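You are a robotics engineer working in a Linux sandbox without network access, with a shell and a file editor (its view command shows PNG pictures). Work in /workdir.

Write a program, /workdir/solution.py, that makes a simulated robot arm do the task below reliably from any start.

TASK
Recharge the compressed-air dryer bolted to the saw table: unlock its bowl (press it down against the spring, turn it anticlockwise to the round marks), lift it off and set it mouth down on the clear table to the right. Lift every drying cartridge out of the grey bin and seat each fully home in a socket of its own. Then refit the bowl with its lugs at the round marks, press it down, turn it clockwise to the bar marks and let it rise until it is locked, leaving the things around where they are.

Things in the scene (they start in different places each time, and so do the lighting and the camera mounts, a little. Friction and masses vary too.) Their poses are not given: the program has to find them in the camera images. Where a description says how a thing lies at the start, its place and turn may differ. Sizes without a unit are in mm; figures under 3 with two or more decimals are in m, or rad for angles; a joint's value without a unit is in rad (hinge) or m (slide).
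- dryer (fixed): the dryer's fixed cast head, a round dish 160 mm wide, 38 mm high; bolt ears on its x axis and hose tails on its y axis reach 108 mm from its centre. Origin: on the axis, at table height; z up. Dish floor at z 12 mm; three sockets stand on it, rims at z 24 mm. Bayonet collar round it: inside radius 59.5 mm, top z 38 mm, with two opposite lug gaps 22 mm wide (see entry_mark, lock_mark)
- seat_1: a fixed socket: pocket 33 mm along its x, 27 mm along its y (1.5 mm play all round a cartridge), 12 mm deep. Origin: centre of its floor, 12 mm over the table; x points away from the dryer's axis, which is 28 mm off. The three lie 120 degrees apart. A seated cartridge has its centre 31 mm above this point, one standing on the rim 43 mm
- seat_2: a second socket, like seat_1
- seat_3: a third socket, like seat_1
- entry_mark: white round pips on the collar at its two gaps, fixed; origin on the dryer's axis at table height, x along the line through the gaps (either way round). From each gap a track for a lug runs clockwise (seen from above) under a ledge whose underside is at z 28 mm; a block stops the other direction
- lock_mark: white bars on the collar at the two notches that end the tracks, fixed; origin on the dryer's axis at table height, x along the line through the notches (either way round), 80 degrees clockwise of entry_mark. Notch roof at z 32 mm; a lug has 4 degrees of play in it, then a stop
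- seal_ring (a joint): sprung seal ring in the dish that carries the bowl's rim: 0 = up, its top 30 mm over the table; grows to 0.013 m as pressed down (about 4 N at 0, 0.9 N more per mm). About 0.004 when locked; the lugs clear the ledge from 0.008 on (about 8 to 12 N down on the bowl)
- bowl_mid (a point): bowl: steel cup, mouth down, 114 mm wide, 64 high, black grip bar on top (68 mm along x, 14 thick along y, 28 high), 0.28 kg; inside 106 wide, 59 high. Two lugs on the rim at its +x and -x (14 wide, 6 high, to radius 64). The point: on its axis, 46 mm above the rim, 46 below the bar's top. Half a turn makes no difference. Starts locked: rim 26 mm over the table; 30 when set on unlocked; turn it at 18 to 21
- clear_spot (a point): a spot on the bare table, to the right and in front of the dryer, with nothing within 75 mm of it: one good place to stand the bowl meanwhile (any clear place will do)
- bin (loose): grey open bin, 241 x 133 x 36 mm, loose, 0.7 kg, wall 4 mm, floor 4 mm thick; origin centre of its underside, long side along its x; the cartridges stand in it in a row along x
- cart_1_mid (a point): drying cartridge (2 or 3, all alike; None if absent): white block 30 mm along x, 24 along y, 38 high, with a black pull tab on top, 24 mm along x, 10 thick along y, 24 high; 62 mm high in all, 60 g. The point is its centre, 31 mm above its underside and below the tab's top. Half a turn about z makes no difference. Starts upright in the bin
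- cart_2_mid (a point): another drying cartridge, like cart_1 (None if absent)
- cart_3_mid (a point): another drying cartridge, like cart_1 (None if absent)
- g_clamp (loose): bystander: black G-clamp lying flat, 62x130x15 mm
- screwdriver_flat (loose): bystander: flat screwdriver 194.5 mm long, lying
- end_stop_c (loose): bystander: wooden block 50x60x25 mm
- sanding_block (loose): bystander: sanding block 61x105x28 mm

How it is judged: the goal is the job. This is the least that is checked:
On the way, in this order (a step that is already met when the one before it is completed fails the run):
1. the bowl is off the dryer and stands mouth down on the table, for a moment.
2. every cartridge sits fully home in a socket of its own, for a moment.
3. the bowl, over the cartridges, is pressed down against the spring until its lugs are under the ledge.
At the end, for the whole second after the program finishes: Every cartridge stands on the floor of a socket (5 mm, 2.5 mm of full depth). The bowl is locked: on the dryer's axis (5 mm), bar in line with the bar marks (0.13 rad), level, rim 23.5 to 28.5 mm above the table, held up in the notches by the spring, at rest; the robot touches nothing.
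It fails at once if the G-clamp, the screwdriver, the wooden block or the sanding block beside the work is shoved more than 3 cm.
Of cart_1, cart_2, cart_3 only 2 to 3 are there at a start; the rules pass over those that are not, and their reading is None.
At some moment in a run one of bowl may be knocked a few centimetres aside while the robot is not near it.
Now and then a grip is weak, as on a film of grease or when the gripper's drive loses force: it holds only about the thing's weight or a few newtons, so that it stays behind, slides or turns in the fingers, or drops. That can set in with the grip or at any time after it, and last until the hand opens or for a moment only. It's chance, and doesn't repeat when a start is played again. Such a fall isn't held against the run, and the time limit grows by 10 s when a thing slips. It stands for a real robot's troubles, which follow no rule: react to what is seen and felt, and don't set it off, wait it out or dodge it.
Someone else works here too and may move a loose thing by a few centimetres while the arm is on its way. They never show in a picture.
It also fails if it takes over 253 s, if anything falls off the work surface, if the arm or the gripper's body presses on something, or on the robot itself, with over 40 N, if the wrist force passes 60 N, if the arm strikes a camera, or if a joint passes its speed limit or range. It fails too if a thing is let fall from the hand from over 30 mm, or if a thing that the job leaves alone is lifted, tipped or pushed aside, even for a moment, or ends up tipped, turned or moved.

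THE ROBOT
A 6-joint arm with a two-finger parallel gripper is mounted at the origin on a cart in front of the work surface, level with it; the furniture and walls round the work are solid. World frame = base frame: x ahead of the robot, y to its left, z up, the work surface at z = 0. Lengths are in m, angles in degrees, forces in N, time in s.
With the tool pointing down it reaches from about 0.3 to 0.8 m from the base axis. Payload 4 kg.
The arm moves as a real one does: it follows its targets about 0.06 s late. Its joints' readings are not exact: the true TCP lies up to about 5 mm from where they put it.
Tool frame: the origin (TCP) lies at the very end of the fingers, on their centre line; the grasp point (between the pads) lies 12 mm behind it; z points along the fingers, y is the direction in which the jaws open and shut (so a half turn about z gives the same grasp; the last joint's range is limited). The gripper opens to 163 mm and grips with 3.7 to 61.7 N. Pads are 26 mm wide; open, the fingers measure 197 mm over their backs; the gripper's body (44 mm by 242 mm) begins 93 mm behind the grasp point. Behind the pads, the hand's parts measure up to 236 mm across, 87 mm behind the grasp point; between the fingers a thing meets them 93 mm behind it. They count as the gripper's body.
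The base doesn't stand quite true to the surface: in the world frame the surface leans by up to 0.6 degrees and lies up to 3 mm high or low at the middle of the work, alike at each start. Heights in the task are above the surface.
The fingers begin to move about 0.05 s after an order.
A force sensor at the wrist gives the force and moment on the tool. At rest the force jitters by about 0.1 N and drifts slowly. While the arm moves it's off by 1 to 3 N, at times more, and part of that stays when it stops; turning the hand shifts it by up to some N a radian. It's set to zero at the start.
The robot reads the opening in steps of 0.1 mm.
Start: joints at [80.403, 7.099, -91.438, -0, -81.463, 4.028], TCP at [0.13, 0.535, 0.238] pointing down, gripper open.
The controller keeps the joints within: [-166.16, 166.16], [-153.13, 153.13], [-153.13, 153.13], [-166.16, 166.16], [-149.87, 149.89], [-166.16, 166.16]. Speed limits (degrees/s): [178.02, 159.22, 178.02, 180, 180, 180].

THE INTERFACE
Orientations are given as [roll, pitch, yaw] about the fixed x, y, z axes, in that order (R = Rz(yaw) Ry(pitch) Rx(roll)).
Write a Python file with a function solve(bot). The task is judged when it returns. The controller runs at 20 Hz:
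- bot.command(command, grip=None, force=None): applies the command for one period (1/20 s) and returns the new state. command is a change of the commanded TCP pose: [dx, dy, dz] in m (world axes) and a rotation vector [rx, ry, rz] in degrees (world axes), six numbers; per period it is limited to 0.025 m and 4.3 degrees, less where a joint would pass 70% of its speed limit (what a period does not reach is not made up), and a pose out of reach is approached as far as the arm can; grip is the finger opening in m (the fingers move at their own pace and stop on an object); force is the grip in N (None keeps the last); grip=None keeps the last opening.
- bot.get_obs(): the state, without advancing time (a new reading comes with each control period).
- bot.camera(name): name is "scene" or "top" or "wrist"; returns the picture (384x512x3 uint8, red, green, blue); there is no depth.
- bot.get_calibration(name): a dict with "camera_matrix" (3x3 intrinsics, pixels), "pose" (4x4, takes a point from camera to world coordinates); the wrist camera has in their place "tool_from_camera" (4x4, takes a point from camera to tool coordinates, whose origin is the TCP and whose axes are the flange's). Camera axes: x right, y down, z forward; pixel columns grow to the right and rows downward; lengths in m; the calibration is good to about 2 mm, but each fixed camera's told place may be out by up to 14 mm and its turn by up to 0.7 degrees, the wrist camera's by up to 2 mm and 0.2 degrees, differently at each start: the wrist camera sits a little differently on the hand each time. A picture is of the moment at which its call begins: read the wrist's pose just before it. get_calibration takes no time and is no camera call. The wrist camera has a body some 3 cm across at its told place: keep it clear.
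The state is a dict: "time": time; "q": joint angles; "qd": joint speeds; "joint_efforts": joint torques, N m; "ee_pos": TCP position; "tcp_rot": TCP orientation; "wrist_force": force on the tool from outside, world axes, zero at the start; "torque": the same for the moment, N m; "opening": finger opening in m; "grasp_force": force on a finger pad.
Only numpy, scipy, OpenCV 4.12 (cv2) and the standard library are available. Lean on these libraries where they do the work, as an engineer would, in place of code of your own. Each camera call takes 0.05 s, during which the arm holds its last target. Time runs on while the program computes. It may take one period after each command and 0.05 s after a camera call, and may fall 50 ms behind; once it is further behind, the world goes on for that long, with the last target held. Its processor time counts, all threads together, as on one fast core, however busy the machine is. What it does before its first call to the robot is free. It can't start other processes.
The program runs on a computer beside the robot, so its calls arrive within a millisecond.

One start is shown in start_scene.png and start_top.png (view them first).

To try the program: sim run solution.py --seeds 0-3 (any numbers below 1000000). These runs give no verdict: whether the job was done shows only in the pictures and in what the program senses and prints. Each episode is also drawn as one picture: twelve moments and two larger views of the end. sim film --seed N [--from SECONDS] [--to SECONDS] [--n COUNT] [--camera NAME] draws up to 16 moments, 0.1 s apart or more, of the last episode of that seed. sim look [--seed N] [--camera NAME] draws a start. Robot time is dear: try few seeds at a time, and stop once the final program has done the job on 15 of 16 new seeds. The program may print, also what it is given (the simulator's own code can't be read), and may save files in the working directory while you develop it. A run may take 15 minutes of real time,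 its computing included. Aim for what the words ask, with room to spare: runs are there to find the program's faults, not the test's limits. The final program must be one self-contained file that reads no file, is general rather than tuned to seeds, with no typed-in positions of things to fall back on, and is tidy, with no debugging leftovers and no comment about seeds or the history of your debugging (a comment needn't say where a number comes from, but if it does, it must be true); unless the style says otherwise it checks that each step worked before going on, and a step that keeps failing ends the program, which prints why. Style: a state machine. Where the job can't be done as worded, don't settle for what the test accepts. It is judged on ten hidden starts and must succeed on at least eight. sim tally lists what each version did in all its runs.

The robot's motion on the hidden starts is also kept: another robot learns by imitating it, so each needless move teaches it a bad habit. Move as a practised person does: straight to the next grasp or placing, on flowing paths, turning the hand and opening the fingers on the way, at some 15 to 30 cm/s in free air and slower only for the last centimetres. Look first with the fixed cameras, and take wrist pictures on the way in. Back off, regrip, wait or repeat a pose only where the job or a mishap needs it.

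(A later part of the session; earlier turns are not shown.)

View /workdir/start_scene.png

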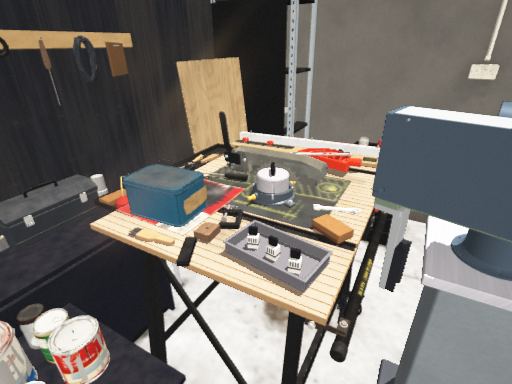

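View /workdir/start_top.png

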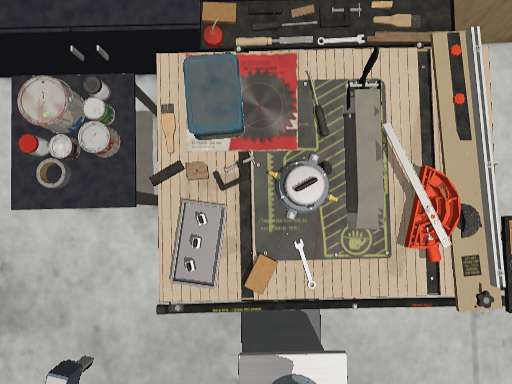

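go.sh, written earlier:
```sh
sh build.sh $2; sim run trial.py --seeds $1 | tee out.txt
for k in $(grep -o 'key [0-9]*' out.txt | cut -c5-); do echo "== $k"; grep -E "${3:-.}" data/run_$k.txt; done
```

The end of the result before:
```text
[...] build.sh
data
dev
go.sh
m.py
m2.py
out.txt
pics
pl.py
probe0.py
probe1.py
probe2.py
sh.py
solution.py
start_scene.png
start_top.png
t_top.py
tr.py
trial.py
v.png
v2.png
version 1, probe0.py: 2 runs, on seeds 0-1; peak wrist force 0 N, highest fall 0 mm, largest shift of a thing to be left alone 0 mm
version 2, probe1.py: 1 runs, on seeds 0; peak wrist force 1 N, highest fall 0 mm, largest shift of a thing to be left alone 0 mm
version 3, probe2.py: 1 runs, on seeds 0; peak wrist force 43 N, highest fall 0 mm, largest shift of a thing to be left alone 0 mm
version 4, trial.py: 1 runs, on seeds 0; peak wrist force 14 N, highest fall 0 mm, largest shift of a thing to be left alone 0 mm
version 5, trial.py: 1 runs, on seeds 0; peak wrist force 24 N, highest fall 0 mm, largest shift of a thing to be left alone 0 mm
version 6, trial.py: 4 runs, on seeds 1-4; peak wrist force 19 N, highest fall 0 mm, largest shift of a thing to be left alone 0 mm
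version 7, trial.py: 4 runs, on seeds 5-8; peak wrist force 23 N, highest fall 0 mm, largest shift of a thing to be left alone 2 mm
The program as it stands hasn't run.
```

```bash
cd /workdir && cat data/run_0995.txt; echo; cat data/run_8245.txt | grep -E 'seat|cartridge |count'; sim --help; sim run --help
```

```text
 0.00 #-1 > survey 
 0.15 #0 survey 0.81 [584.4  41.8  26. ] y125.2 2 [ 0.4074 -0.1502  0.    ] 0.102
 0.15 #0 > grip_on_dryer 
 2.50 #1 pads 0.95 [ 0.8  0.4 -1.4] y-0.0 
 2.50 #1 bowl 0.70 [586.6  38.6  21.4] y127.4 d[ 2.2 -3.3 -4.6] 2.2 
 2.50 #1 marks 0.65 [586.2  39.   -4.6] y27.6 d[-0.4  0.4 -0. ] 0.2 
 3.10 #2 bowl 0.90 [585.3  40.   21.9] y127.4 d[-1.3  1.4  0.6] 0.0 
 3.10 #2 marks 0.80 [585.5  40.1  -4. ] y28.2 d[0.3 0.1 0. ] 0.8 
 4.00 #2 table -0.0033 -0.0041
 4.25 #2 > unlock 
 4.60 #2 pressed 0.0002 13.4037
 6.50 #2 > park_bowl 
 8.05 #3 held 0.00 [  0.3   0.  -64. ] y0.0 d[0.5 0.  0. ] 0.0 
 9.10 #3 parked 1.00 [ 408.4 -151.9   -4.4] y28.2 7.9569
 9.25 #3 > choose 
 9.35 #4 bin 0.68 [517.4 305.4  -0. ] y177.7 [0.64, 0.63]
 9.40 #4 sockets 0.58 [587.9  35.7  -3.3] y47.2 0.45
 9.50 #4 > take_cartridge 
11.15 #5 cartridge 0.73 [572.5 317.   -0.3] y12.6 d[57.1  9.5 -1. ] -2.4 
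11.90 #6 cartridge 0.81 [572.4 316.1  -0.5] y13.1 d[-0.1 -0.9 -0.2] 0.5 
12.85 #6 count 2
12.85 #6 > seat_cartridge 
14.00 #7 held 0.00 [  0.1   0.  -42.7] y-0.0 d[0.1 0.  0. ] -0.0 
14.00 #7 sockets 0.64 [586.2  40.3  -3.4] y48.1 0.79
14.00 #7 dryer 0.65 [586.   40.1  -3.4] y28.2 d[ 0.4 -0.1 -0. ] -0.1 
14.65 #8 held 0.00 [  0.2   0.  -42.7] y0.0 d[0. 0. 0.] 0.0 
14.65 #8 dryer 0.73 [585.8  39.8  -3.4] y28.2 d[-0.2 -0.2 -0. ] -0.0 
16.00 #8 seat -0.0015 [0.     0.0001] [ 0.9312 -1.6709  7.1813]
16.45 #9 seated 0.85 [558.3  45.8   7. ] y167.9 d[-0.2  0.2 -1.7] -0.1 
16.45 #9 > choose 
16.55 #10 bin 0.68 [517.1 299.8  -0. ] y178.2 [0.64]
16.55 #10 > take_cartridge 
17.45 #11 cartridge 0.69 [508.7 310.6   0.3] y3.5 d[-6.6  2.8 -0.4] -11.5 
18.05 #12 cartridge 0.81 [509.  310.3  -0.4] y3.5 d[ 0.2 -0.4 -0.7] 0.0 
19.00 #12 > seat_cartridge 
20.15 #13 held 0.00 [  0.2   0.  -42.9] y0.0 d[0.3 0.  0. ] 0.0 
20.15 #13 dryer 0.58 [586.   40.2  -3.4] y28.1 d[ 0.2  0.4 -0. ] -0.1 
20.75 #14 held 0.00 [  0.3   0.  -42.9] y0.0 d[0.1 0.  0. ] 0.0 
20.75 #14 dryer 0.65 [585.8  40.   -3.3] y28.1 d[-0.2 -0.2  0. ] -0.0 
22.15 #14 seat -0.0008 [0.0001 0.0001] [-2.31   -0.6606 16.8755]
22.60 #15 seated 0.79 [604.5  60.9   7.7] y48.1 d[-0.1  0.  -1. ] 0.2 
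22.60 #15 > choose 
22.70 #16 bin 0.65 [517.4 305.5  -0. ] y177.5 []
22.70 #16 > take_bowl 
23.80 #17 bowl 0.00 
23.95 #18 bowl 0.83 [ 463.1 -162.1   -4.4] y28.0 d[ 54.7 -10.2  -0.1] -0.2 
24.65 #19 bowl 0.85 [ 463.2 -162.5   -4.2] y28.7 d[ 0.1 -0.4  0.2] 0.7 
25.75 #19 > refit_bowl 
26.95 #20 held 0.00 [ -0.4   0.  -66. ] y0.0 d[-0.4  0.   0. ] 0.0 
26.95 #20 dryer 0.82 [585.5  40.5  -3.4] y28.2 d[-0.2  0.4 -0. ] 0.1 
27.55 #21 held 0.00 [ -0.1   0.  -66. ] y0.0 d[0.2 0.  0. ] 0.0 
27.55 #21 dryer 0.91 [586.   40.1  -3.3] y28.1 d[ 0.4 -0.4  0. ] -0.0 
28.70 #21 seal 0.0003
28.70 #21 > lock 
29.20 #21 pressed 0.0017 14.3272
31.30 #21 > check_lock 
31.75 #22 locked 0.89 [584.9  40.3  22.4] y-51.8 d[-1.1  0.2 -0.3] 0.1 
*** Done: 2 cartridges seated, bowl locked.

 9.30 #4 > take_cartridge 
10.75 #5 cartridge 0.87 [432.1 281.9   0.1] y40.6 d[ 0.2 -3.3 -0.8] -4.4 
11.30 #6 cartridge 0.86 [432.9 281.7   0.4] y40.5 d[ 0.9 -0.2  0.2] -0.1 
12.25 #6 > seat_cartridge 
15.30 #8 seat -0.0 [-0.0001  0.0002] [-1.3725 -2.4149 14.58  ]
15.75 #9 seated 0.90 [594.4  65.4   8.2] y44.8 d[-0.6 -0.2 -0.7] -0.1 
15.85 #10 > take_cartridge 
16.65 #11 cartridge 0.98 [560.6 286.5   0.8] y143.3 d[ 1.8 -4.3 -0.2] -6.7 
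17.25 #12 cartridge 0.90 [561.4 286.4   0.9] y143.2 d[ 0.8 -0.1  0.2] -0.1 
18.20 #12 > seat_cartridge 
21.15 #14 seat 0.0001 [-0.     -0.0001] [-4.3123 -2.9649 23.0257]
21.60 #15 seated 0.73 [543.9  54.5   6.9] y165.1 d[-3.8  1.  -2.1] 0.2 
21.70 #16 > take_cartridge 
22.75 #17 cartridge 0.87 [502.9 286.4   1.6] y157.1 d[ 2.8 -4.9  0.7] 7.1 
23.10 #18 cartridge 0.86 [503.  286.4   0.8] y158.0 d[ 0.2  0.  -0.9] 0.9 
24.05 #18 > seat_cartridge 
27.15 #20 seat -0.0002 [0.     0.0001] [-3.8785 -3.7406 20.769 ]
27.60 #21 seated 0.94 [581.7  19.8   7.9] y-74.8 d[-0.2  0.7 -1.1] 0.3 
*** Done: 3 cartridges seated, bowl locked.
usage: sim [-h] {run,look,film,tally} ...

positional arguments:
  {run,look,film,tally}

options:
  -h, --help            show this help message and exit
usage: sim run [-h] [--seeds SEEDS] [--film] program

positional arguments:
  program

options:
  -h, --help     show this help message and exit
  --seeds SEEDS
  --film
```

```bash
cd /workdir && python3 sh.py 0995:0,4,5,10,16,18 8245:15,14
```

View /workdir/v2.png

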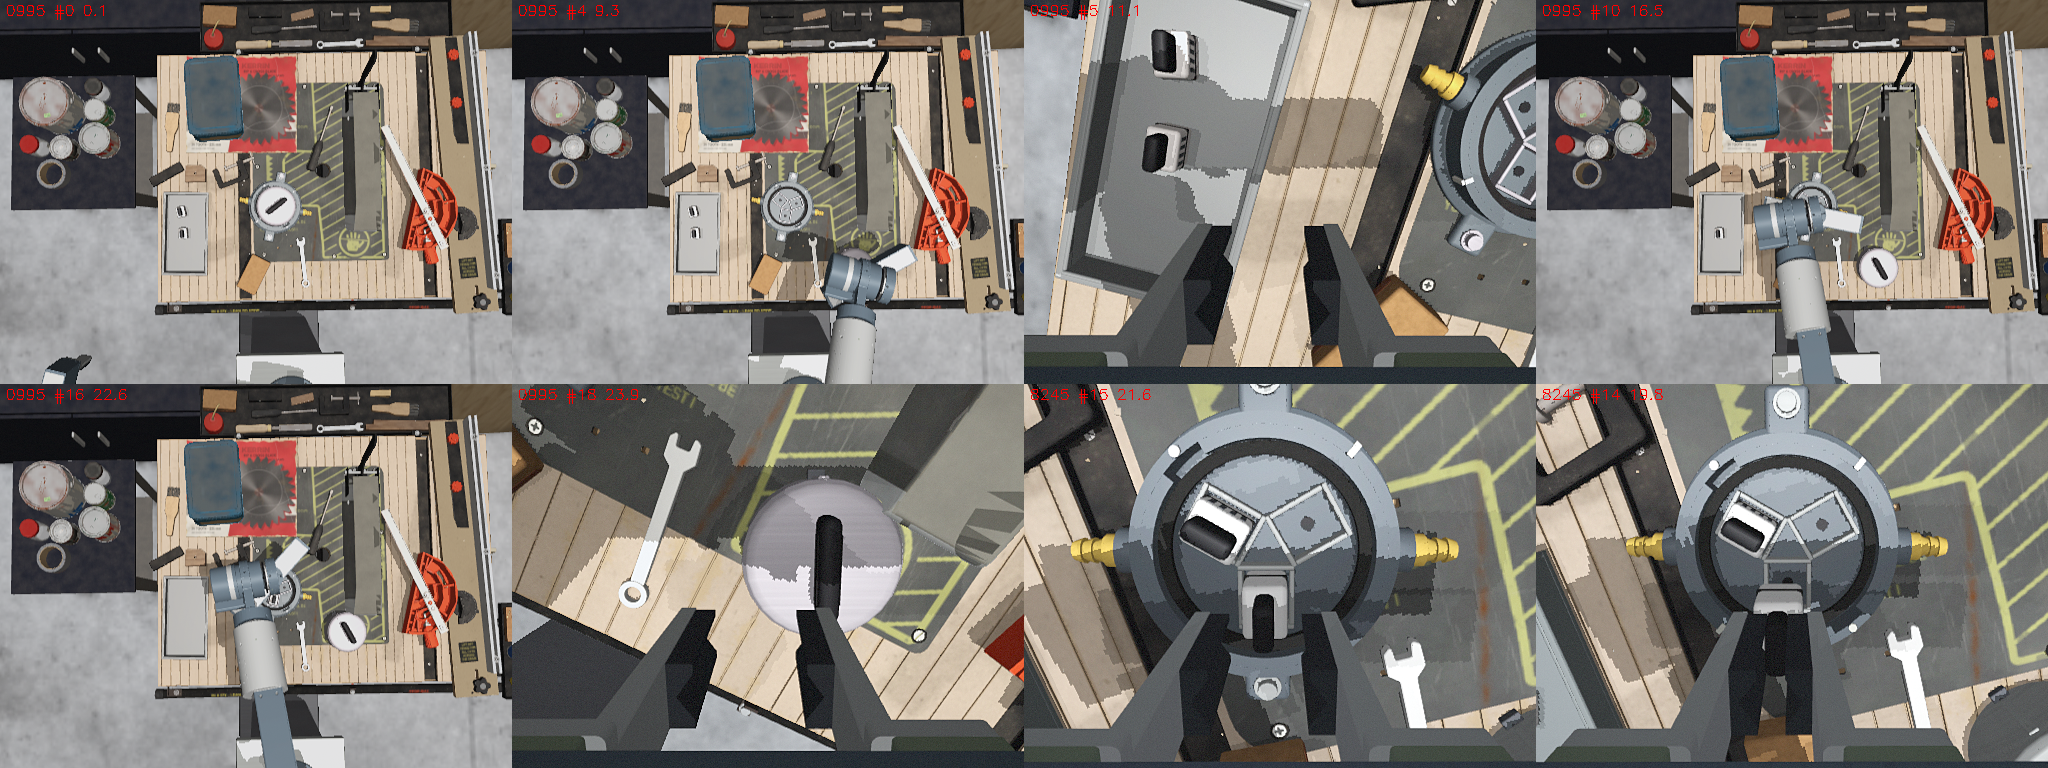

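```bash
cd /workdir && python3 - <<'E'
import re
p='dev/vision.py'; s=open(p).read()
old=s[s.index("def track("):s.index("def any_shade")]
new='''def track(view, shape, guess, radius, height_slack):
    """The upright bowl or cartridge that stands nearest to where it was expected."""
    rough = slide(view, shape, [frame(guess[:3, 3], yaw_of(guess) + turn) for turn in (0, -10, 10)], 0.012)
    best = best_fit(view, shape, [rough[0], Match(1.0, guess)], (10, 10, height_slack, *LEVEL, 15))
    best = best if believable(view, shape, best) else NO_MATCH
    if best.score < 0.7:
        others = upright_at_spots(view, shape, guess, 0.02 if best.score else radius, height_slack)
        best = max(best, next(others, NO_MATCH), key=score_of)
    return best


'''
s=s.replace(old,new); open(p,'w').write(s)
p='dev/control.py'; s=open(p).read()
s=s.replace('''            views.append(view)
            match = track(view, CARTRIDGE, moved_to(self.cartridge, (*self.cartridge[:2, 3], floor)), 0.07, 3.0)
            note("cartridge", match, self.cartridge)  # DEV
            self.cartridge = match.pose if match.score else self.cartridge
''','''            match = track(view, CARTRIDGE, moved_to(self.cartridge, (*self.cartridge[:2, 3], floor)), 0.07, 3.0)
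            note("cartridge", match, self.cartridge)  # DEV
            if match.score:
                self.cartridge = match.pose
                views.append(view)
''')
s=s.replace("gap(middle(pose), middle(socket)) < 4 * MM","gap(middle(pose), middle(socket)) < 5 * MM")
open(p,'w').write(s)
E
cat > dev/inj.py <<'E'

def inject(job, b):
    import json
    key = '%04d' % (int(abs(b.get_calibration('top')['pose'][0, 3]) * 1e7) % 10000)
    todo = json.load(open('scen.json')).get(key, [])   # [state, nth entry, condition, periods]
    raw = b.b.command; st = dict(left=0, w=0)
    class P:
        def __getattr__(s, n): return getattr(inner, n)
        def command(s, c, grip=None, force=None):
            names = [n.split()[3] for n in b.notes if ' > ' in n]
            if todo and job.arm.held_width and not st['left']:
                state, nth, cond, periods = todo[0]
                if names[-1] == state and names.count(state) >= nth:
                    a = job.arm
                    if eval(cond, dict(z=a.height, d=gap(a.place, job.dryer[:3, 3]), vz=a.up.velocity[0], job=job, yaw=yaw_of(a.pose) - yaw_of(job.dryer))):
                        st.update(left=periods, w=a.opening + 0.003); todo.pop(0); note('INJECT', None, None, a.place)
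            if st['left']:
                st['left'] -= 1; grip = st['w']
            return raw(c, grip=grip, force=force)
    inner = b.b; b.b = P()
E
cat > scen.json <<'E'
{"0995": [["seat_cartridge",1,"True",12],["seat_cartridge",2,"d<0.14",6]],
 "2974": [["seat_cartridge",2,"d<0.04",6]],
 "8245": [["park_bowl",1,"d>0.12",6],["refit_bowl",1,"d<0.03",6]]}
E
sh go.sh 5-7 dev/inj.py '\*\*\*|fallen|found|INJECT|>|grasps|put|inspect'
```

```text
seed 5: ran (104.64 s, 12.74 s of it while the program computed)
  peaks (forces smoothed over 0.04 s; joint_speed as a share of its limit): {'wrist_N': 47.25, 'joint_speed': 0.63}; upsets: ['bowl knocked at 20.5 s']
  printed:
    key 0995
    13.4 s, seat_cartridge: it slipped out of the fingers
    19.9 s, seat_cartridge: it slipped out of the fingers
    35.1 s, fetch_cartridge: the hand ran into something
    43.5 s, fetch_cartridge: the fingers shut to 0 mm, not 24 mm
    45.7 s, find_cartridge: a cartridge is missing
    50.5 s, find_cartridge: a cartridge is missing
    Done: 2 cartridges seated, bowl locked.
seed 6: ran (81.85 s, 2.1 s of it while the program computed)
  peaks (forces smoothed over 0.04 s; joint_speed as a share of its limit): {'wrist_N': 18.82, 'joint_speed': 0.69}; upsets: ['bowl knocked at 10.2 s']
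  printed:
    key 2974
    21.7 s, seat_cartridge: it slipped out of the fingers
    54.9 s, refit_bowl: the bowl met the collar
    56.4 s, refit_bowl: the bowl met the collar
    67.0 s, refit_bowl: the bowl met the collar
    68.5 s, refit_bowl: the bowl met the collar
    79.1 s, refit_bowl: the bowl met the collar
    80.5 s, refit_bowl: the bowl met the collar
    Stopped: refit_bowl keeps failing (the bowl met the collar).
seed 7: ran (60.75 s, 1.55 s of it while the program computed)
  peaks (forces smoothed over 0.04 s; joint_speed as a share of its limit): {'wrist_N': 28.59, 'joint_speed': 0.6}; upsets: ['bowl knocked at 15.5 s']
  printed:
    key 8245
    7.7 s, park_bowl: it slipped out of the fingers
    38.6 s, refit_bowl: it slipped out of the fingers
    Done: 3 cartridges seated, bowl locked.
seed 5 drawn, picture: /workdir/pics/film_17_5.png
seed 6 drawn, picture: /workdir/pics/film_17_6.png
seed 7 drawn, picture: /workdir/pics/film_17_7.png
3 run
== 0995
 0.00 #-1 > survey 
 0.10 #0 > grip_on_dryer 
 4.30 #2 > unlock 
 6.55 #2 > park_bowl 
 9.25 #3 > choose 
 9.50 #4 > take_cartridge 
12.70 #6 > seat_cartridge 
12.70 #6 INJECT [0.5091 0.3104 0.0427]
*** 13.4 s, seat_cartridge: it slipped out of the fingers
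13.45 #6 > find_cartridge 
16.60 #8 fallen 0.72 [616.9 137.5  12.5] y84.4 lean 108 axis[ 0.95 -0.05 -0.31] x[ 0.03  1.   -0.05] 0.91 0.9756
16.76 #8 fallen 0.89 [508.5 310.6   2.1] y-176.8 lean 1 axis[ 0.02 -0.01  1.  ] x[-1.   -0.06  0.02] 0.88 7.4786
16.76 #8 > take_cartridge 
18.36 #10 > seat_cartridge 
19.36 #10 INJECT [0.5382 0.1637 0.1313]
*** 19.9 s, seat_cartridge: it slipped out of the fingers
19.91 #11 > find_cartridge 
21.71 #13 inspect 0.53 [606.7  60.9   9.7] y48.1 lean 5 axis[-0.08  0.03  1.  ] x[0.67 0.74 0.03] 
21.71 #13 inspect 0.48 [559.9  46.2   8.1] y168.8 lean 3 axis[-0.05  0.03  1.  ] x[-0.98  0.19 -0.05] 
21.71 #13 inspect 0.56 [595.3  15.7  10.8] y-72.4 lean 2 axis[ 0.02 -0.04  1.  ] x[ 0.3  -0.95 -0.04] 
22.61 #13 fallen 0.55 [674.9 -63.  -10. ] y-161.8 lean 75 axis[-0.47  0.85  0.25] x[-0.88 -0.43 -0.18] 0.77 1.0588
22.78 #13 fallen 0.60 [653.9 -83.1  -2.8] y-155.9 lean 86 axis[-0.49  0.87  0.08] x[-0.87 -0.48 -0.09] 0.69 1.1513
22.94 #13 fallen 0.78 [590.6  21.6   9.5] y9.2 lean 144 axis[ 0.14 -0.58 -0.8 ] x[ 0.95  0.29 -0.04] 0.65 1.5917
23.09 #13 fallen 0.70 [666.5  49.4  -2.2] y89.6 lean 93 axis[ 1.    0.01 -0.05] x[-0.01  1.   -0.02] 0.65 1.1024
23.23 #13 fallen 0.51 [670.2 129.6  21.4] y24.3 lean 111 axis[ 0.87  0.35 -0.35] x[-0.34 -0.09 -0.94] 0.64 1.1587
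23.40 #13 fallen 0.54 [584.2  80.5  30.1] y-139.1 lean 144 axis[-0.53 -0.26 -0.81] x[ 0.82  0.1  -0.57] 0.64 1.0417
23.57 #13 fallen 0.47 [656.8 127.8  25.1] y-92.1 lean 136 axis[-0.7   0.01 -0.72] x[ 0.01 -1.   -0.02] 0.62 1.8667
23.57 #13 > choose 
23.67 #14 > take_cartridge 
25.87 #16 > seat_cartridge 
29.42 #19 > choose 
29.52 #20 > find_cartridge 
32.99 #22 fallen 0.41 [622.4 371.9  77.6] y147.4 lean 142 axis[ 0.17  0.59 -0.79] x[-0.98  0.06 -0.17] 0.69 5.5263
33.12 #22 fallen 0.40 [623.4 230.    1.8] y162.7 lean 58 axis[-0.81  0.26  0.52] x[-0.5   0.15 -0.85] 0.59 1.5785
33.33 #22 fallen 0.41 [492.  226.5  -7.6] y3.4 lean 137 axis[ 0.68 -0.01 -0.73] x[-0.73  0.1  -0.68] 0.57 1.6916
33.52 #22 fallen 0.77 [623.8 285.4 -11.9] y85.7 lean 84 axis[ 1.   -0.01  0.1 ] x[ 0.02  1.   -0.06] 0.56 4.3023
33.52 #22 > fetch_cartridge 
33.52 #22 grasps [(np.float64(12.4), 0), (np.float64(10.5), 0), (np.float64(10.0), 0), (np.float64(10.0), 0), (np.float64(9.3), 2), (np.float64(8.8), 2)]
*** 35.1 s, fetch_cartridge: the hand ran into something
35.08 #22 > find_cartridge 
38.26 #24 fallen 0.54 [752.3 358.   31.1] y-10.0 lean 91 axis[ 0.99 -0.13 -0.01] x[-0.02 -0.04 -1.  ] 0.8 1.0287
38.43 #24 fallen 0.71 [733.5 145.7  10.5] y16.1 lean 139 axis[ 0.09 -0.65 -0.76] x[1.   0.03 0.09] 0.63 1.1833
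38.60 #24 fallen 0.56 [708.1 323.4  15.8] y-146.7 lean 136 axis[-0.36  0.59 -0.72] x[-0.87 -0.49  0.03] 0.62 1.2955
38.77 #24 fallen 0.42 [689.8 385.4  52.8] y10.0 lean 66 axis[ 0.92 -0.01  0.4 ] x[ 0.39  0.18 -0.9 ] 0.61 7.1176
38.94 #24 fallen 0.49 [678.2 200.3  20.8] y1.0 lean 105 axis[ 0.19 -0.95 -0.27] x[ 0.96  0.24 -0.17] 0.6 4.2553
39.09 #24 fallen 0.56 [645.4 371.1 -20.1] y-102.1 lean 142 axis[-0.61  0.06 -0.79] x[ 0.   -1.   -0.07] 0.58 1.8957
39.09 #24 > fetch_cartridge 
39.09 #24 grasps [(np.float64(-55.1), 0), (np.float64(-55.6), 0), (np.float64(-55.6), 0), (np.float64(-56.4), 1), (np.float64(-56.9), 1), (np.float64(-56.9), 1)]
*** 43.5 s, fetch_cartridge: the fingers shut to 0 mm, not 24 mm
43.54 #24 > find_cartridge 
46.74 #26 fallen 0.54 [633.4 390.5  55.9] y117.2 lean 149 axis[-0.14  0.5  -0.85] x[ 0.05 -0.86 -0.51] 0.65 2.2549
46.93 #26 fallen 0.56 [743.9 503.2 -34.9] y52.1 lean 136 axis[ 0.47  0.51 -0.72] x[-0.56 -0.47 -0.69] 0.62 1.1354
47.12 #26 fallen 0.48 [709.4 319.1  13.6] y-156.4 lean 109 axis[-0.46  0.82 -0.33] x[-0.85 -0.51 -0.09] 0.61 1.0844
47.31 #26 fallen 0.49 [660.2 406.8  15.4] y34.1 lean 109 axis[ 0.45 -0.83 -0.33] x[0.89 0.45 0.09] 0.6 1.0606
47.48 #26 fallen 0.54 [646.9 251.6   2.5] y176.9 lean 130 axis[ 0.03  0.77 -0.64] x[-1.    0.02 -0.01] 0.6 1.0107
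47.65 #26 fallen 0.38 [ 470.5  400.6 -101. ] y3.0 lean 52 axis[0.79 0.02 0.61] x[ 0.61  0.04 -0.79] 0.57 1.0292
47.80 #26 fallen 0.47 [744.6 395.5  54.7] y-103.7 lean 127 axis[-0.8   0.05 -0.6 ] x[ 0.04 -0.99 -0.14] 0.56 1.0175
*** 45.7 s, find_cartridge: a cartridge is missing
47.80 #26 > find_cartridge 
50.50 #28 inspect 0.45 [604.8  59.5   9.7] y48.3 lean 1 axis[-0.02 -0.01  1.  ] x[0.66 0.75 0.02] 
50.50 #28 inspect 0.90 [558.8  45.2   9.7] y167.2 lean 1 axis[-0.02  0.01  1.  ] x[-0.97  0.22 -0.02] 
50.50 #28 inspect 0.50 [595.2  12.1   8.6] y-72.2 lean 1 axis[0.02 0.   1.  ] x[ 0.31 -0.95 -0.  ] 
51.38 #28 fallen 0.50 [571.3 -74.2  24.4] y80.7 lean 146 axis[ 0.05  0.56 -0.83] x[ 0.01 -0.83 -0.56] 0.75 1.0588
51.56 #28 fallen 0.51 [ 631.4 -100.4    0.1] y-152.1 lean 91 axis[-0.51  0.86 -0.02] x[-0.86 -0.51 -0.05] 0.75 1.1579
51.73 #28 fallen 0.54 [668.3 -52.8  19.9] y-54.7 lean 140 axis[ 0.33 -0.54 -0.77] x[-0.34  0.69 -0.64] 0.71 1.1182
51.90 #28 fallen 0.68 [596.3   5.   11.2] y-172.5 lean 142 axis[-0.1   0.61 -0.79] x[-0.98 -0.19 -0.02] 0.65 1.0545
52.08 #28 fallen 0.63 [622.3 116.6  43.2] y18.8 lean 139 axis[ 0.65  0.03 -0.76] x[-0.74  0.23 -0.63] 0.63 1.0089
52.25 #28 fallen 0.34 [ 450.9  168.1 -101.7] y-10.9 lean 69 axis[0.92 0.14 0.36] x[ 0.38 -0.28 -0.88] 0.63 1.6444
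52.41 #28 fallen 0.72 [597.8  59.8   8.4] y32.5 lean 139 axis[ 0.5   0.42 -0.76] x[-0.5  -0.57 -0.65] 0.62 1.6771
*** 50.5 s, find_cartridge: a cartridge is missing
52.41 #28 > find_cartridge 
55.52 #30 fallen 0.45 [500.1  69.6  -1.5] y-100.8 lean 93 axis[ 0.01 -1.   -0.05] x[-0.2   0.05 -0.98] 0.79 1.7333
55.67 #30 fallen 0.89 [547.7  49.9  27.2] y68.5 lean 144 axis[ 0.57 -0.17 -0.81] x[ 0.21  0.98 -0.05] 0.75 2.1543
55.67 #30 > fetch_cartridge 
55.67 #30 grasps [(np.float64(-2.4), 0), (np.float64(-7.5), 0), (np.float64(-8.0), 0), (np.float64(-8.9), 0), (np.float64(-9.9), 0), (np.float64(-10.4), 0)]
59.57 #30 > put_in_bin 
63.12 #30 put 1.00 [516.8 280.   15.9] y177.7 lean 92 axis[ 0.04  1.   -0.03] x[-1.    0.04  0.  ] 0.0026
63.62 #30 > find_cartridge 
67.37 #32 fallen 0.92 [515.7 299.9  12.3] y-91.8 lean 61 axis[-0.01 -0.87  0.49] x[-0.02 -0.49 -0.87] 0.74 6.8529
67.37 #32 > fetch_cartridge 
67.37 #32 grasps [(np.float64(13.7), 1), (np.float64(13.3), 1), (np.float64(13.2), 1), (np.float64(13.2), 1), (np.float64(12.9), 1), (np.float64(12.8), 1)]
70.67 #32 > put_in_bin 
73.52 #32 put 1.00 [518.5 329.5  19.2] y-92.3 lean 90 axis[-0.04 -1.   -0.  ] x[ 0.  0. -1.] 0.0038
74.07 #32 > find_cartridge 
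77.39 #34 fallen 0.89 [517.7 328.6  15.5] y-92.7 lean 90 axis[-0.05 -1.    0.  ] x[-0. -0. -1.] 0.72 4.4188
77.39 #34 > fetch_cartridge 
81.39 #34 > put_in_bin 
85.59 #34 put 1.00 [516.8 304.3   1.5] y-92.2 0.0008
86.14 #34 > take_cartridge 
88.49 #36 > seat_cartridge 
92.24 #39 > choose 
92.34 #40 > take_bowl 
95.29 #43 > refit_bowl 
98.74 #45 > grip_on_dryer 
100.04 #46 > lock 
102.54 #46 > check_lock 
*** Done: 2 cartridges seated, bowl locked.
== 2974
 0.00 #-1 > survey 
 0.15 #0 > grip_on_dryer 
 4.30 #2 > unlock 
 6.55 #2 > park_bowl 
 9.25 #3 > choose 
 9.50 #4 > take_cartridge 
12.85 #6 > seat_cartridge 
16.95 #9 > choose 
17.05 #10 > take_cartridge 
19.70 #12 > seat_cartridge 
21.25 #13 INJECT [0.5051 0.0113 0.1295]
*** 21.7 s, seat_cartridge: it slipped out of the fingers
21.70 #13 > find_cartridge 
23.60 #15 inspect 0.30 [534.2  -0.8   5.8] y52.0 lean 3 axis[0.   0.06 1.  ] x[ 0.62  0.79 -0.04] 
23.60 #15 inspect 0.87 [490.  -20.6   9.4] y173.1 lean 2 axis[-0.03  0.02  1.  ] x[-0.99  0.12 -0.03] 
23.60 #15 inspect 0.51 [529.8 -49.5   6.9] y-66.4 lean 2 axis[-0.03  0.    1.  ] x[ 0.4  -0.92  0.01] 
24.54 #15 fallen 0.54 [ 558.  -186.6  -53.5] y-2.2 lean 96 axis[ 0.99  0.03 -0.11] x[-0.11 -0.08 -0.99] 0.88 1.0769
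24.72 #15 fallen 0.88 [525.7  10.2  34.1] y40.1 lean 92 axis[ 0.65 -0.76 -0.04] x[ 0.76  0.65 -0.01] 0.73 4.8974
24.72 #15 > fetch_cartridge 
24.72 #15 grasps [(np.float64(6.8), 0), (np.float64(6.3), 0), (np.float64(-3.6), 0), (np.float64(-3.9), 2), (np.float64(-4.1), 0), (np.float64(-4.1), 0)]
27.92 #15 > put_in_bin 
31.82 #15 put 1.00 [447.2 240.4  18.1] y162.6 lean 90 axis[ 0.3   0.95 -0.  ] x[-0.95  0.3  -0.  ] 0.0064
32.37 #15 > find_cartridge 
35.14 #17 fallen 0.96 [446.9 241.9  10.7] y161.3 lean 88 axis[0.29 0.96 0.04] x[-0.96  0.29 -0.03] 0.9 3.5577
35.14 #17 > fetch_cartridge 
39.14 #17 > put_in_bin 
43.19 #17 put 1.00 [453.9 264.    2.3] y162.6 0.0023
43.74 #17 > take_cartridge 
46.14 #19 > seat_cartridge 
49.89 #22 > choose 
49.99 #23 > take_bowl 
52.59 #25 > refit_bowl 
*** 54.9 s, refit_bowl: the bowl met the collar
54.94 #27 > refit_bowl 
*** 56.4 s, refit_bowl: the bowl met the collar
56.44 #28 > park_bowl 
59.24 #29 > find_cartridge 
61.99 #31 inspect 0.48 [533.5   0.2   1.5] y53.1 lean 2 axis[ 0.02 -0.03  1.  ] x[0.6  0.8  0.01] 
61.99 #31 inspect 0.74 [489.7 -20.5   8. ] y174.2 lean 2 axis[-0.04  0.02  1.  ] x[-0.99  0.1  -0.04] 
61.99 #31 inspect 0.89 [528.6 -49.6   8. ] y-65.6 lean 0 axis[-0.    0.01  1.  ] x[ 0.41 -0.91  0.01] 
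61.99 #31 > choose 
62.09 #32 > take_bowl 
64.59 #34 > refit_bowl 
*** 67.0 s, refit_bowl: the bowl met the collar
67.04 #36 > refit_bowl 
*** 68.5 s, refit_bowl: the bowl met the collar
68.49 #37 > park_bowl 
71.29 #38 > find_cartridge 
74.04 #40 inspect 0.52 [534.3   0.4   9.6] y53.2 lean 1 axis[-0.01  0.    1.  ] x[0.6 0.8 0. ] 
74.04 #40 inspect 0.76 [489.8 -20.5   8.1] y174.2 lean 2 axis[-0.04  0.02  1.  ] x[-0.99  0.1  -0.04] 
74.04 #40 inspect 0.89 [528.7 -49.7   8.3] y-65.5 lean 1 axis[-0.    0.01  1.  ] x[ 0.41 -0.91  0.01] 
74.04 #40 > choose 
74.14 #41 > take_bowl 
76.64 #43 > refit_bowl 
*** 79.1 s, refit_bowl: the bowl met the collar
79.09 #45 > refit_bowl 
*** 80.5 s, refit_bowl: the bowl met the collar
*** Stopped: refit_bowl keeps failing (the bowl met the collar).
== 8245
 0.00 #-1 > survey 
 0.16 #0 > grip_on_dryer 
 4.21 #2 > unlock 
 6.41 #2 > park_bowl 
 7.21 #2 INJECT [ 0.4636 -0.0077  0.1186]
*** 7.7 s, park_bowl: it slipped out of the fingers
 7.66 #2 > find_bowl 
10.57 #4 found 0.92 [448.1 -98.7  -3.8] y6.5 lean 1 axis[ 0.03 -0.    1.  ] x[ 0.99  0.11 -0.03] 
10.57 #4 > take_bowl 
12.47 #6 > park_bowl 
14.62 #7 > choose 
14.88 #8 > take_cartridge 
17.82 #10 > seat_cartridge 
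21.82 #13 > choose 
21.93 #14 > take_cartridge 
24.27 #16 > seat_cartridge 
27.68 #19 > choose 
27.77 #20 > take_cartridge 
30.12 #22 > seat_cartridge 
33.62 #25 > choose 
33.62 #25 > take_bowl 
36.58 #27 > refit_bowl 
38.08 #28 INJECT [0.5502 0.0364 0.1518]
*** 38.6 s, refit_bowl: it slipped out of the fingers
38.58 #29 > find_bowl 
41.25 #31 found 0.90 [561.5  49.7  31.3] y16.0 lean 12 axis[ 0.2  -0.07  0.98] x[ 0.94  0.28 -0.18] 
41.25 #31 > take_bowl 
43.15 #33 > park_bowl 
46.25 #34 > find_cartridge 
48.95 #36 inspect 0.88 [595.4  67.4   9.1] y45.7 lean 3 axis[-0.04 -0.03  1.  ] x[0.7  0.71 0.05] 
48.95 #36 inspect 0.82 [548.6  54.    9.9] y165.6 lean 2 axis[-0.03 -0.01  1.  ] x[-0.97  0.25 -0.03] 
48.95 #36 inspect 0.91 [581.9  19.6   8.8] y-75.1 lean 1 axis[0.01 0.02 1.  ] x[ 0.26 -0.97  0.01] 
48.95 #36 > choose 
48.95 #36 > take_bowl 
51.50 #38 > refit_bowl 
54.80 #40 > grip_on_dryer 
56.10 #41 > lock 
58.65 #41 > check_lock 
*** Done: 3 cartridges seated, bowl locked.
```

```bash
cd /workdir && mkdir -p data/inj1 && cp data/run_0995.* data/run_2974.* data/run_8245.* data/inj1/ && python3 sh.py 0995:7,8,12,13,21,22,23,24,27,28,29,30; sed -n '/49.99/,/59.24/p' data/run_2974.txt; grep dryer data/run_2974.txt | head -20
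```

View /workdir/v2.png

```text
49.99 #23 bin 0.98 [454.4 264.1  -0. ] y162.6 []
49.99 #23 > take_bowl 
50.84 #24 bowl 0.68 [ 407.9 -196.8   -4.7] y35.6 d[-1.2 43.  -0.1] 2.1 
51.64 #25 bowl 0.91 [ 407.8 -196.6   -4.6] y33.9 d[-0.1  0.2  0.1] -1.7 
52.59 #25 > refit_bowl 
53.54 #26 held 0.00 [ -0.6   0.  -66.5] y0.0 d[0.6 0.  0. ] 0.0 
53.54 #26 dryer 0.75 [516.7 -23.2  -3.5] y33.5 d[-0.7  0.7 -0. ] 0.1 
54.14 #27 held 0.00 [ -0.6   0.  -66.5] y0.0 d[0. 0. 0.] 0.0 
54.14 #27 dryer 0.89 [517.3 -23.9  -3.5] y33.5 d[ 0.6 -0.6  0. ] -0.0 
54.94 #27 seal 0.0066
*** 54.9 s, refit_bowl: the bowl met the collar
54.94 #27 > refit_bowl 
55.49 #28 held 0.00 [ -0.3   0.  -66.5] y0.0 d[0.3 0.  0. ] 0.0 
55.49 #28 dryer 0.93 [517.5 -23.9  -3.5] y33.5 d[ 0.2 -0.  -0. ] 0.0 
56.44 #28 seal 0.0053
*** 56.4 s, refit_bowl: the bowl met the collar
56.44 #28 > park_bowl 
58.14 #29 held 0.00 [ -0.1   0.  -66.5] y0.0 d[0.3 0.  0. ] 0.0 
59.09 #29 parked 1.00 [ 410.1 -239.1   -3.6] y33.5 4.1257
59.24 #29 > find_cartridge 
 0.15 #0 > grip_on_dryer 
14.15 #7 dryer 0.67 [517.3 -23.5  -3.5] y33.5 d[ 0.2  0.1 -0. ] -0.0 
14.75 #8 dryer 0.75 [517.1 -23.7  -3.5] y33.4 d[-0.2 -0.2 -0. ] -0.0 
21.20 #13 dryer 0.90 [517.5 -23.6  -3.5] y33.5 d[ 0.3  0.1 -0. ] 0.1 
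47.49 #20 dryer 0.85 [517.5 -23.7  -3.5] y33.5 d[ 0.1 -0.2 -0. ] -0.0 
48.09 #21 dryer 0.71 [517.5 -24.   -3.5] y33.4 d[-0.  -0.2  0. ] -0.0 
53.54 #26 dryer 0.75 [516.7 -23.2  -3.5] y33.5 d[-0.7  0.7 -0. ] 0.1 
54.14 #27 dryer 0.89 [517.3 -23.9  -3.5] y33.5 d[ 0.6 -0.6  0. ] -0.0 
55.49 #28 dryer 0.93 [517.5 -23.9  -3.5] y33.5 d[ 0.2 -0.  -0. ] 0.0 
65.69 #35 dryer 0.75 [516.7 -23.3  -3.5] y33.5 d[-0.7  0.6 -0. ] 0.1 
66.29 #36 dryer 0.89 [517.3 -23.9  -3.5] y33.5 d[ 0.6 -0.6  0. ] -0.0 
67.54 #37 dryer 0.77 [517.4 -23.9  -3.5] y33.5 d[ 0.1  0.  -0. ] -0.0 
77.74 #44 dryer 0.72 [516.7 -23.3  -3.5] y33.5 d[-0.7  0.6 -0. ] 0.0 
78.34 #45 dryer 0.90 [517.3 -23.9  -3.5] y33.5 d[ 0.5 -0.6  0. ] -0.0 
79.59 #46 dryer 0.77 [517.4 -23.8  -3.5] y33.5 d[ 0.1  0.1 -0. ] -0.0
```

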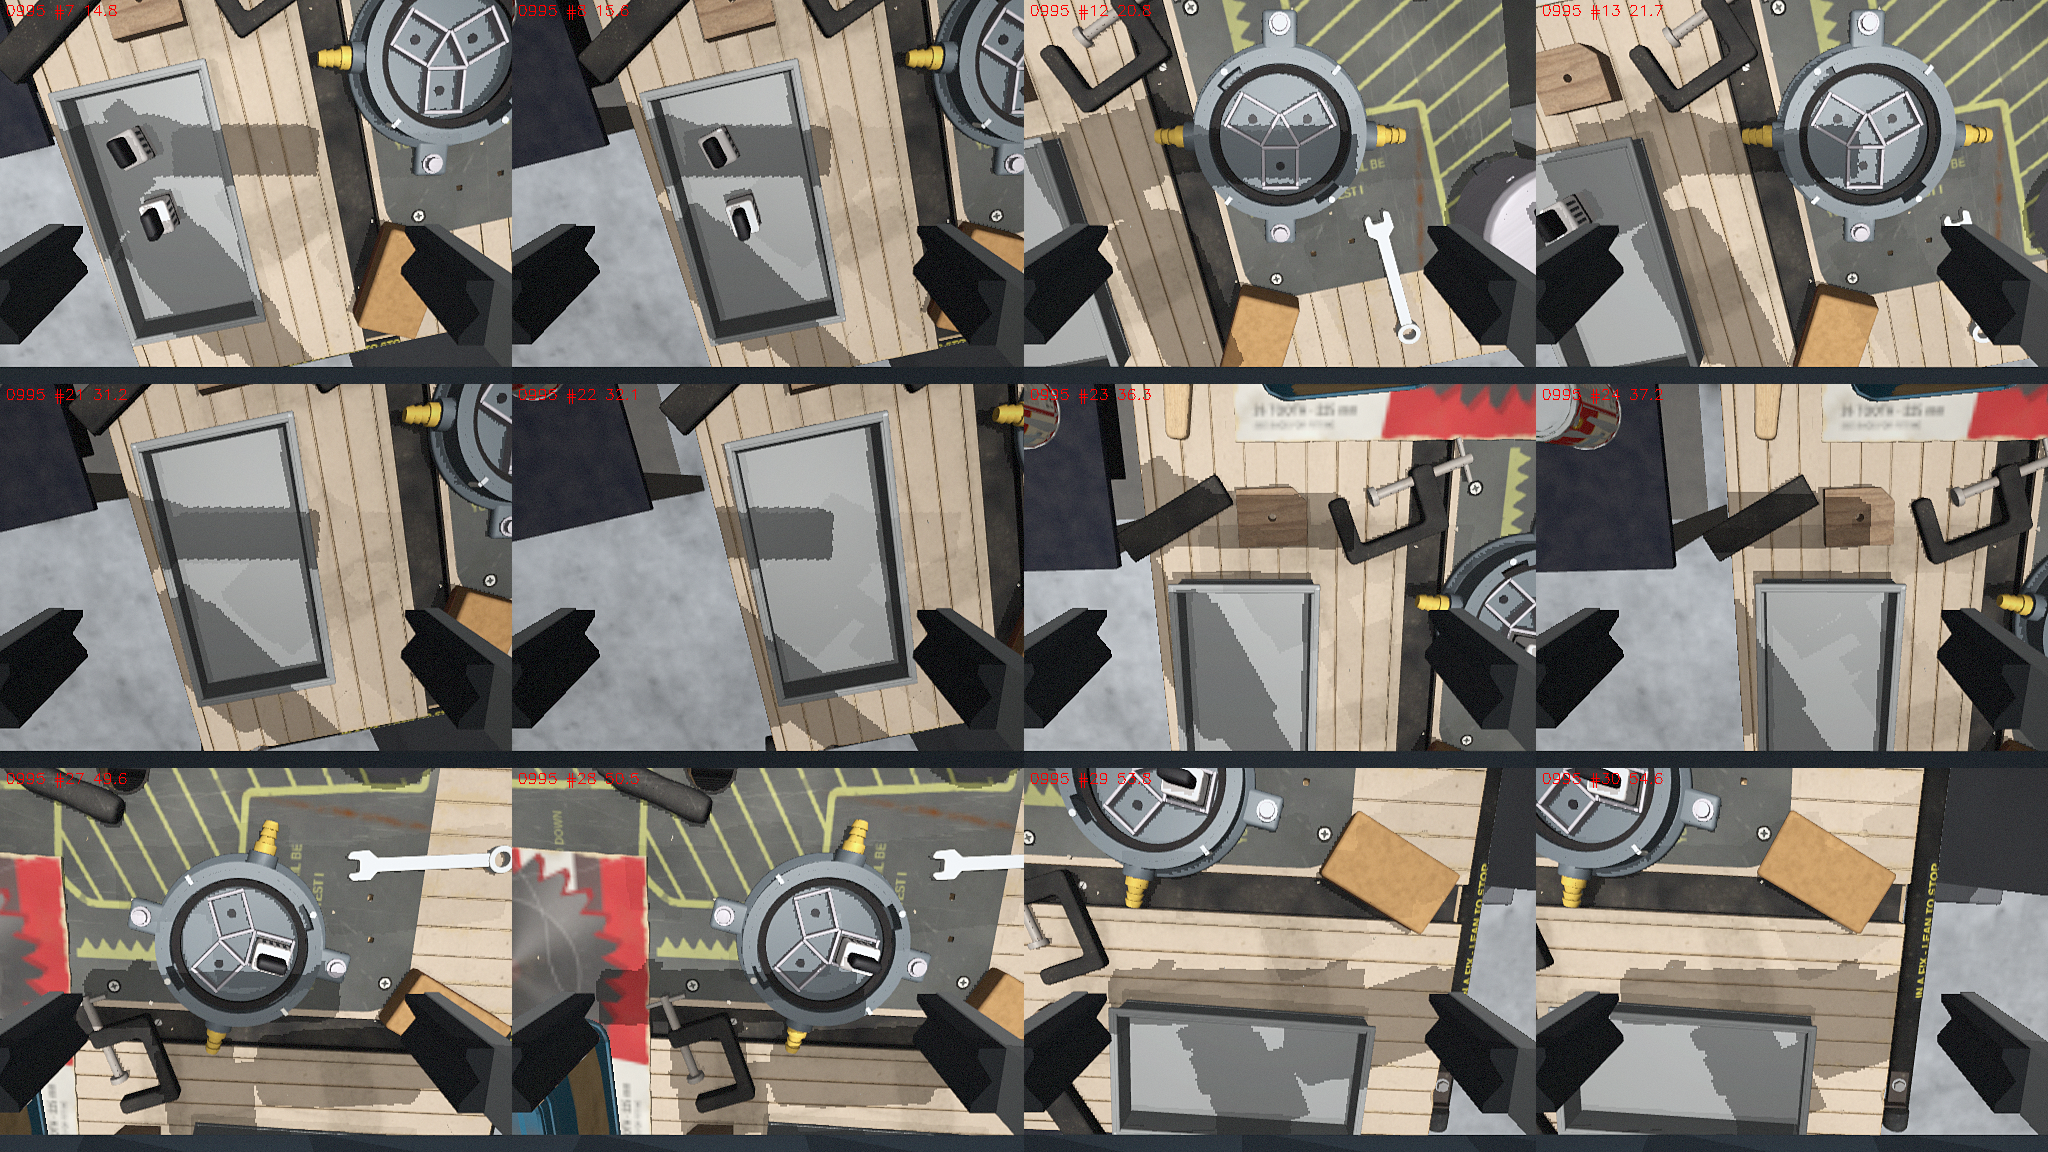

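```bash
cd /workdir && sim film --seed 5 --from 19.2 --to 22.2 --n 16 --camera scene; python3 sh.py 0995:11,14,15,16,17,18,19,20,31,32,33,34
```

View /workdir/v2.png

```text
picture: /workdir/pics/part_0_5.png
```

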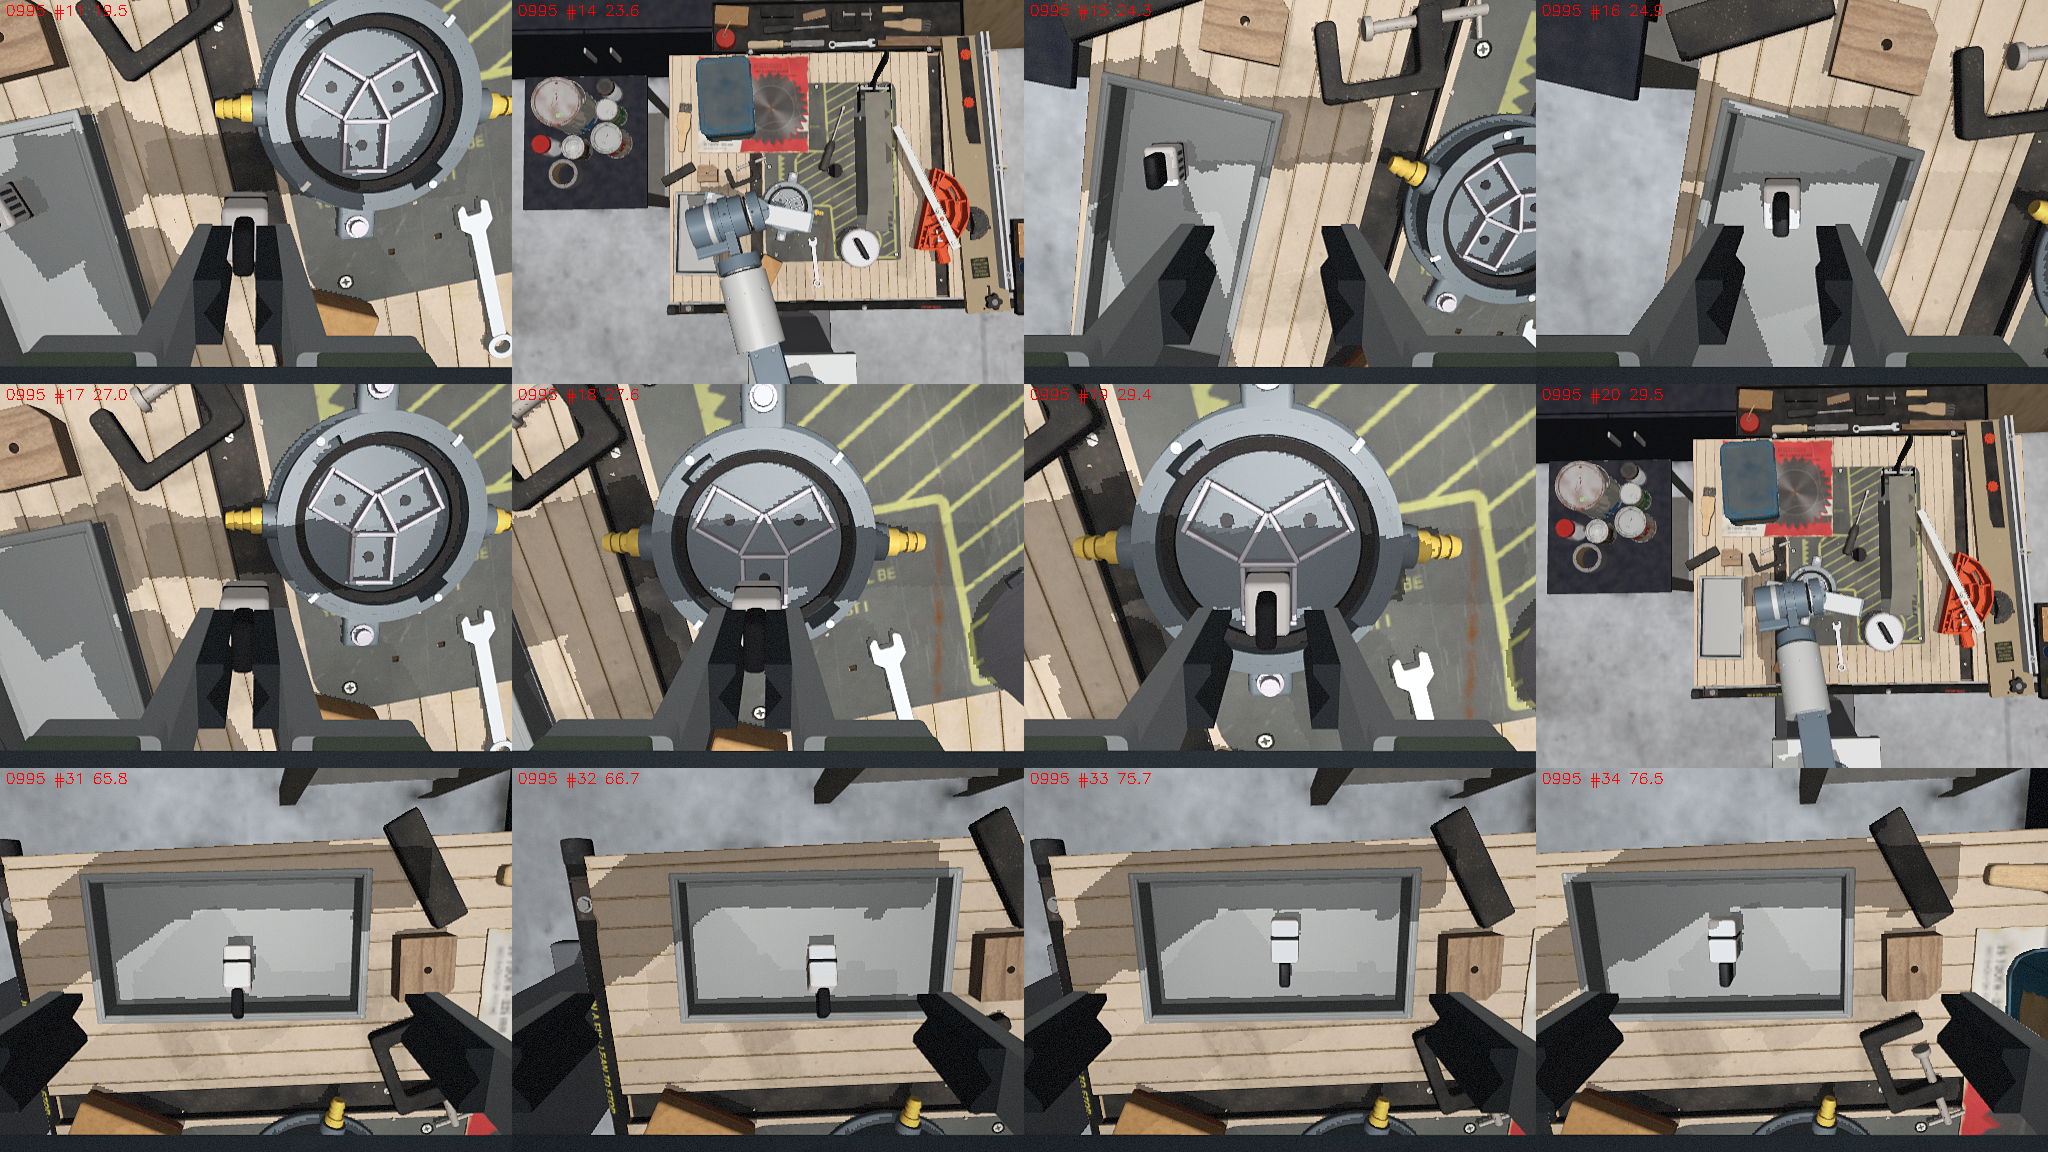

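View /workdir/pics/part_0_5.png

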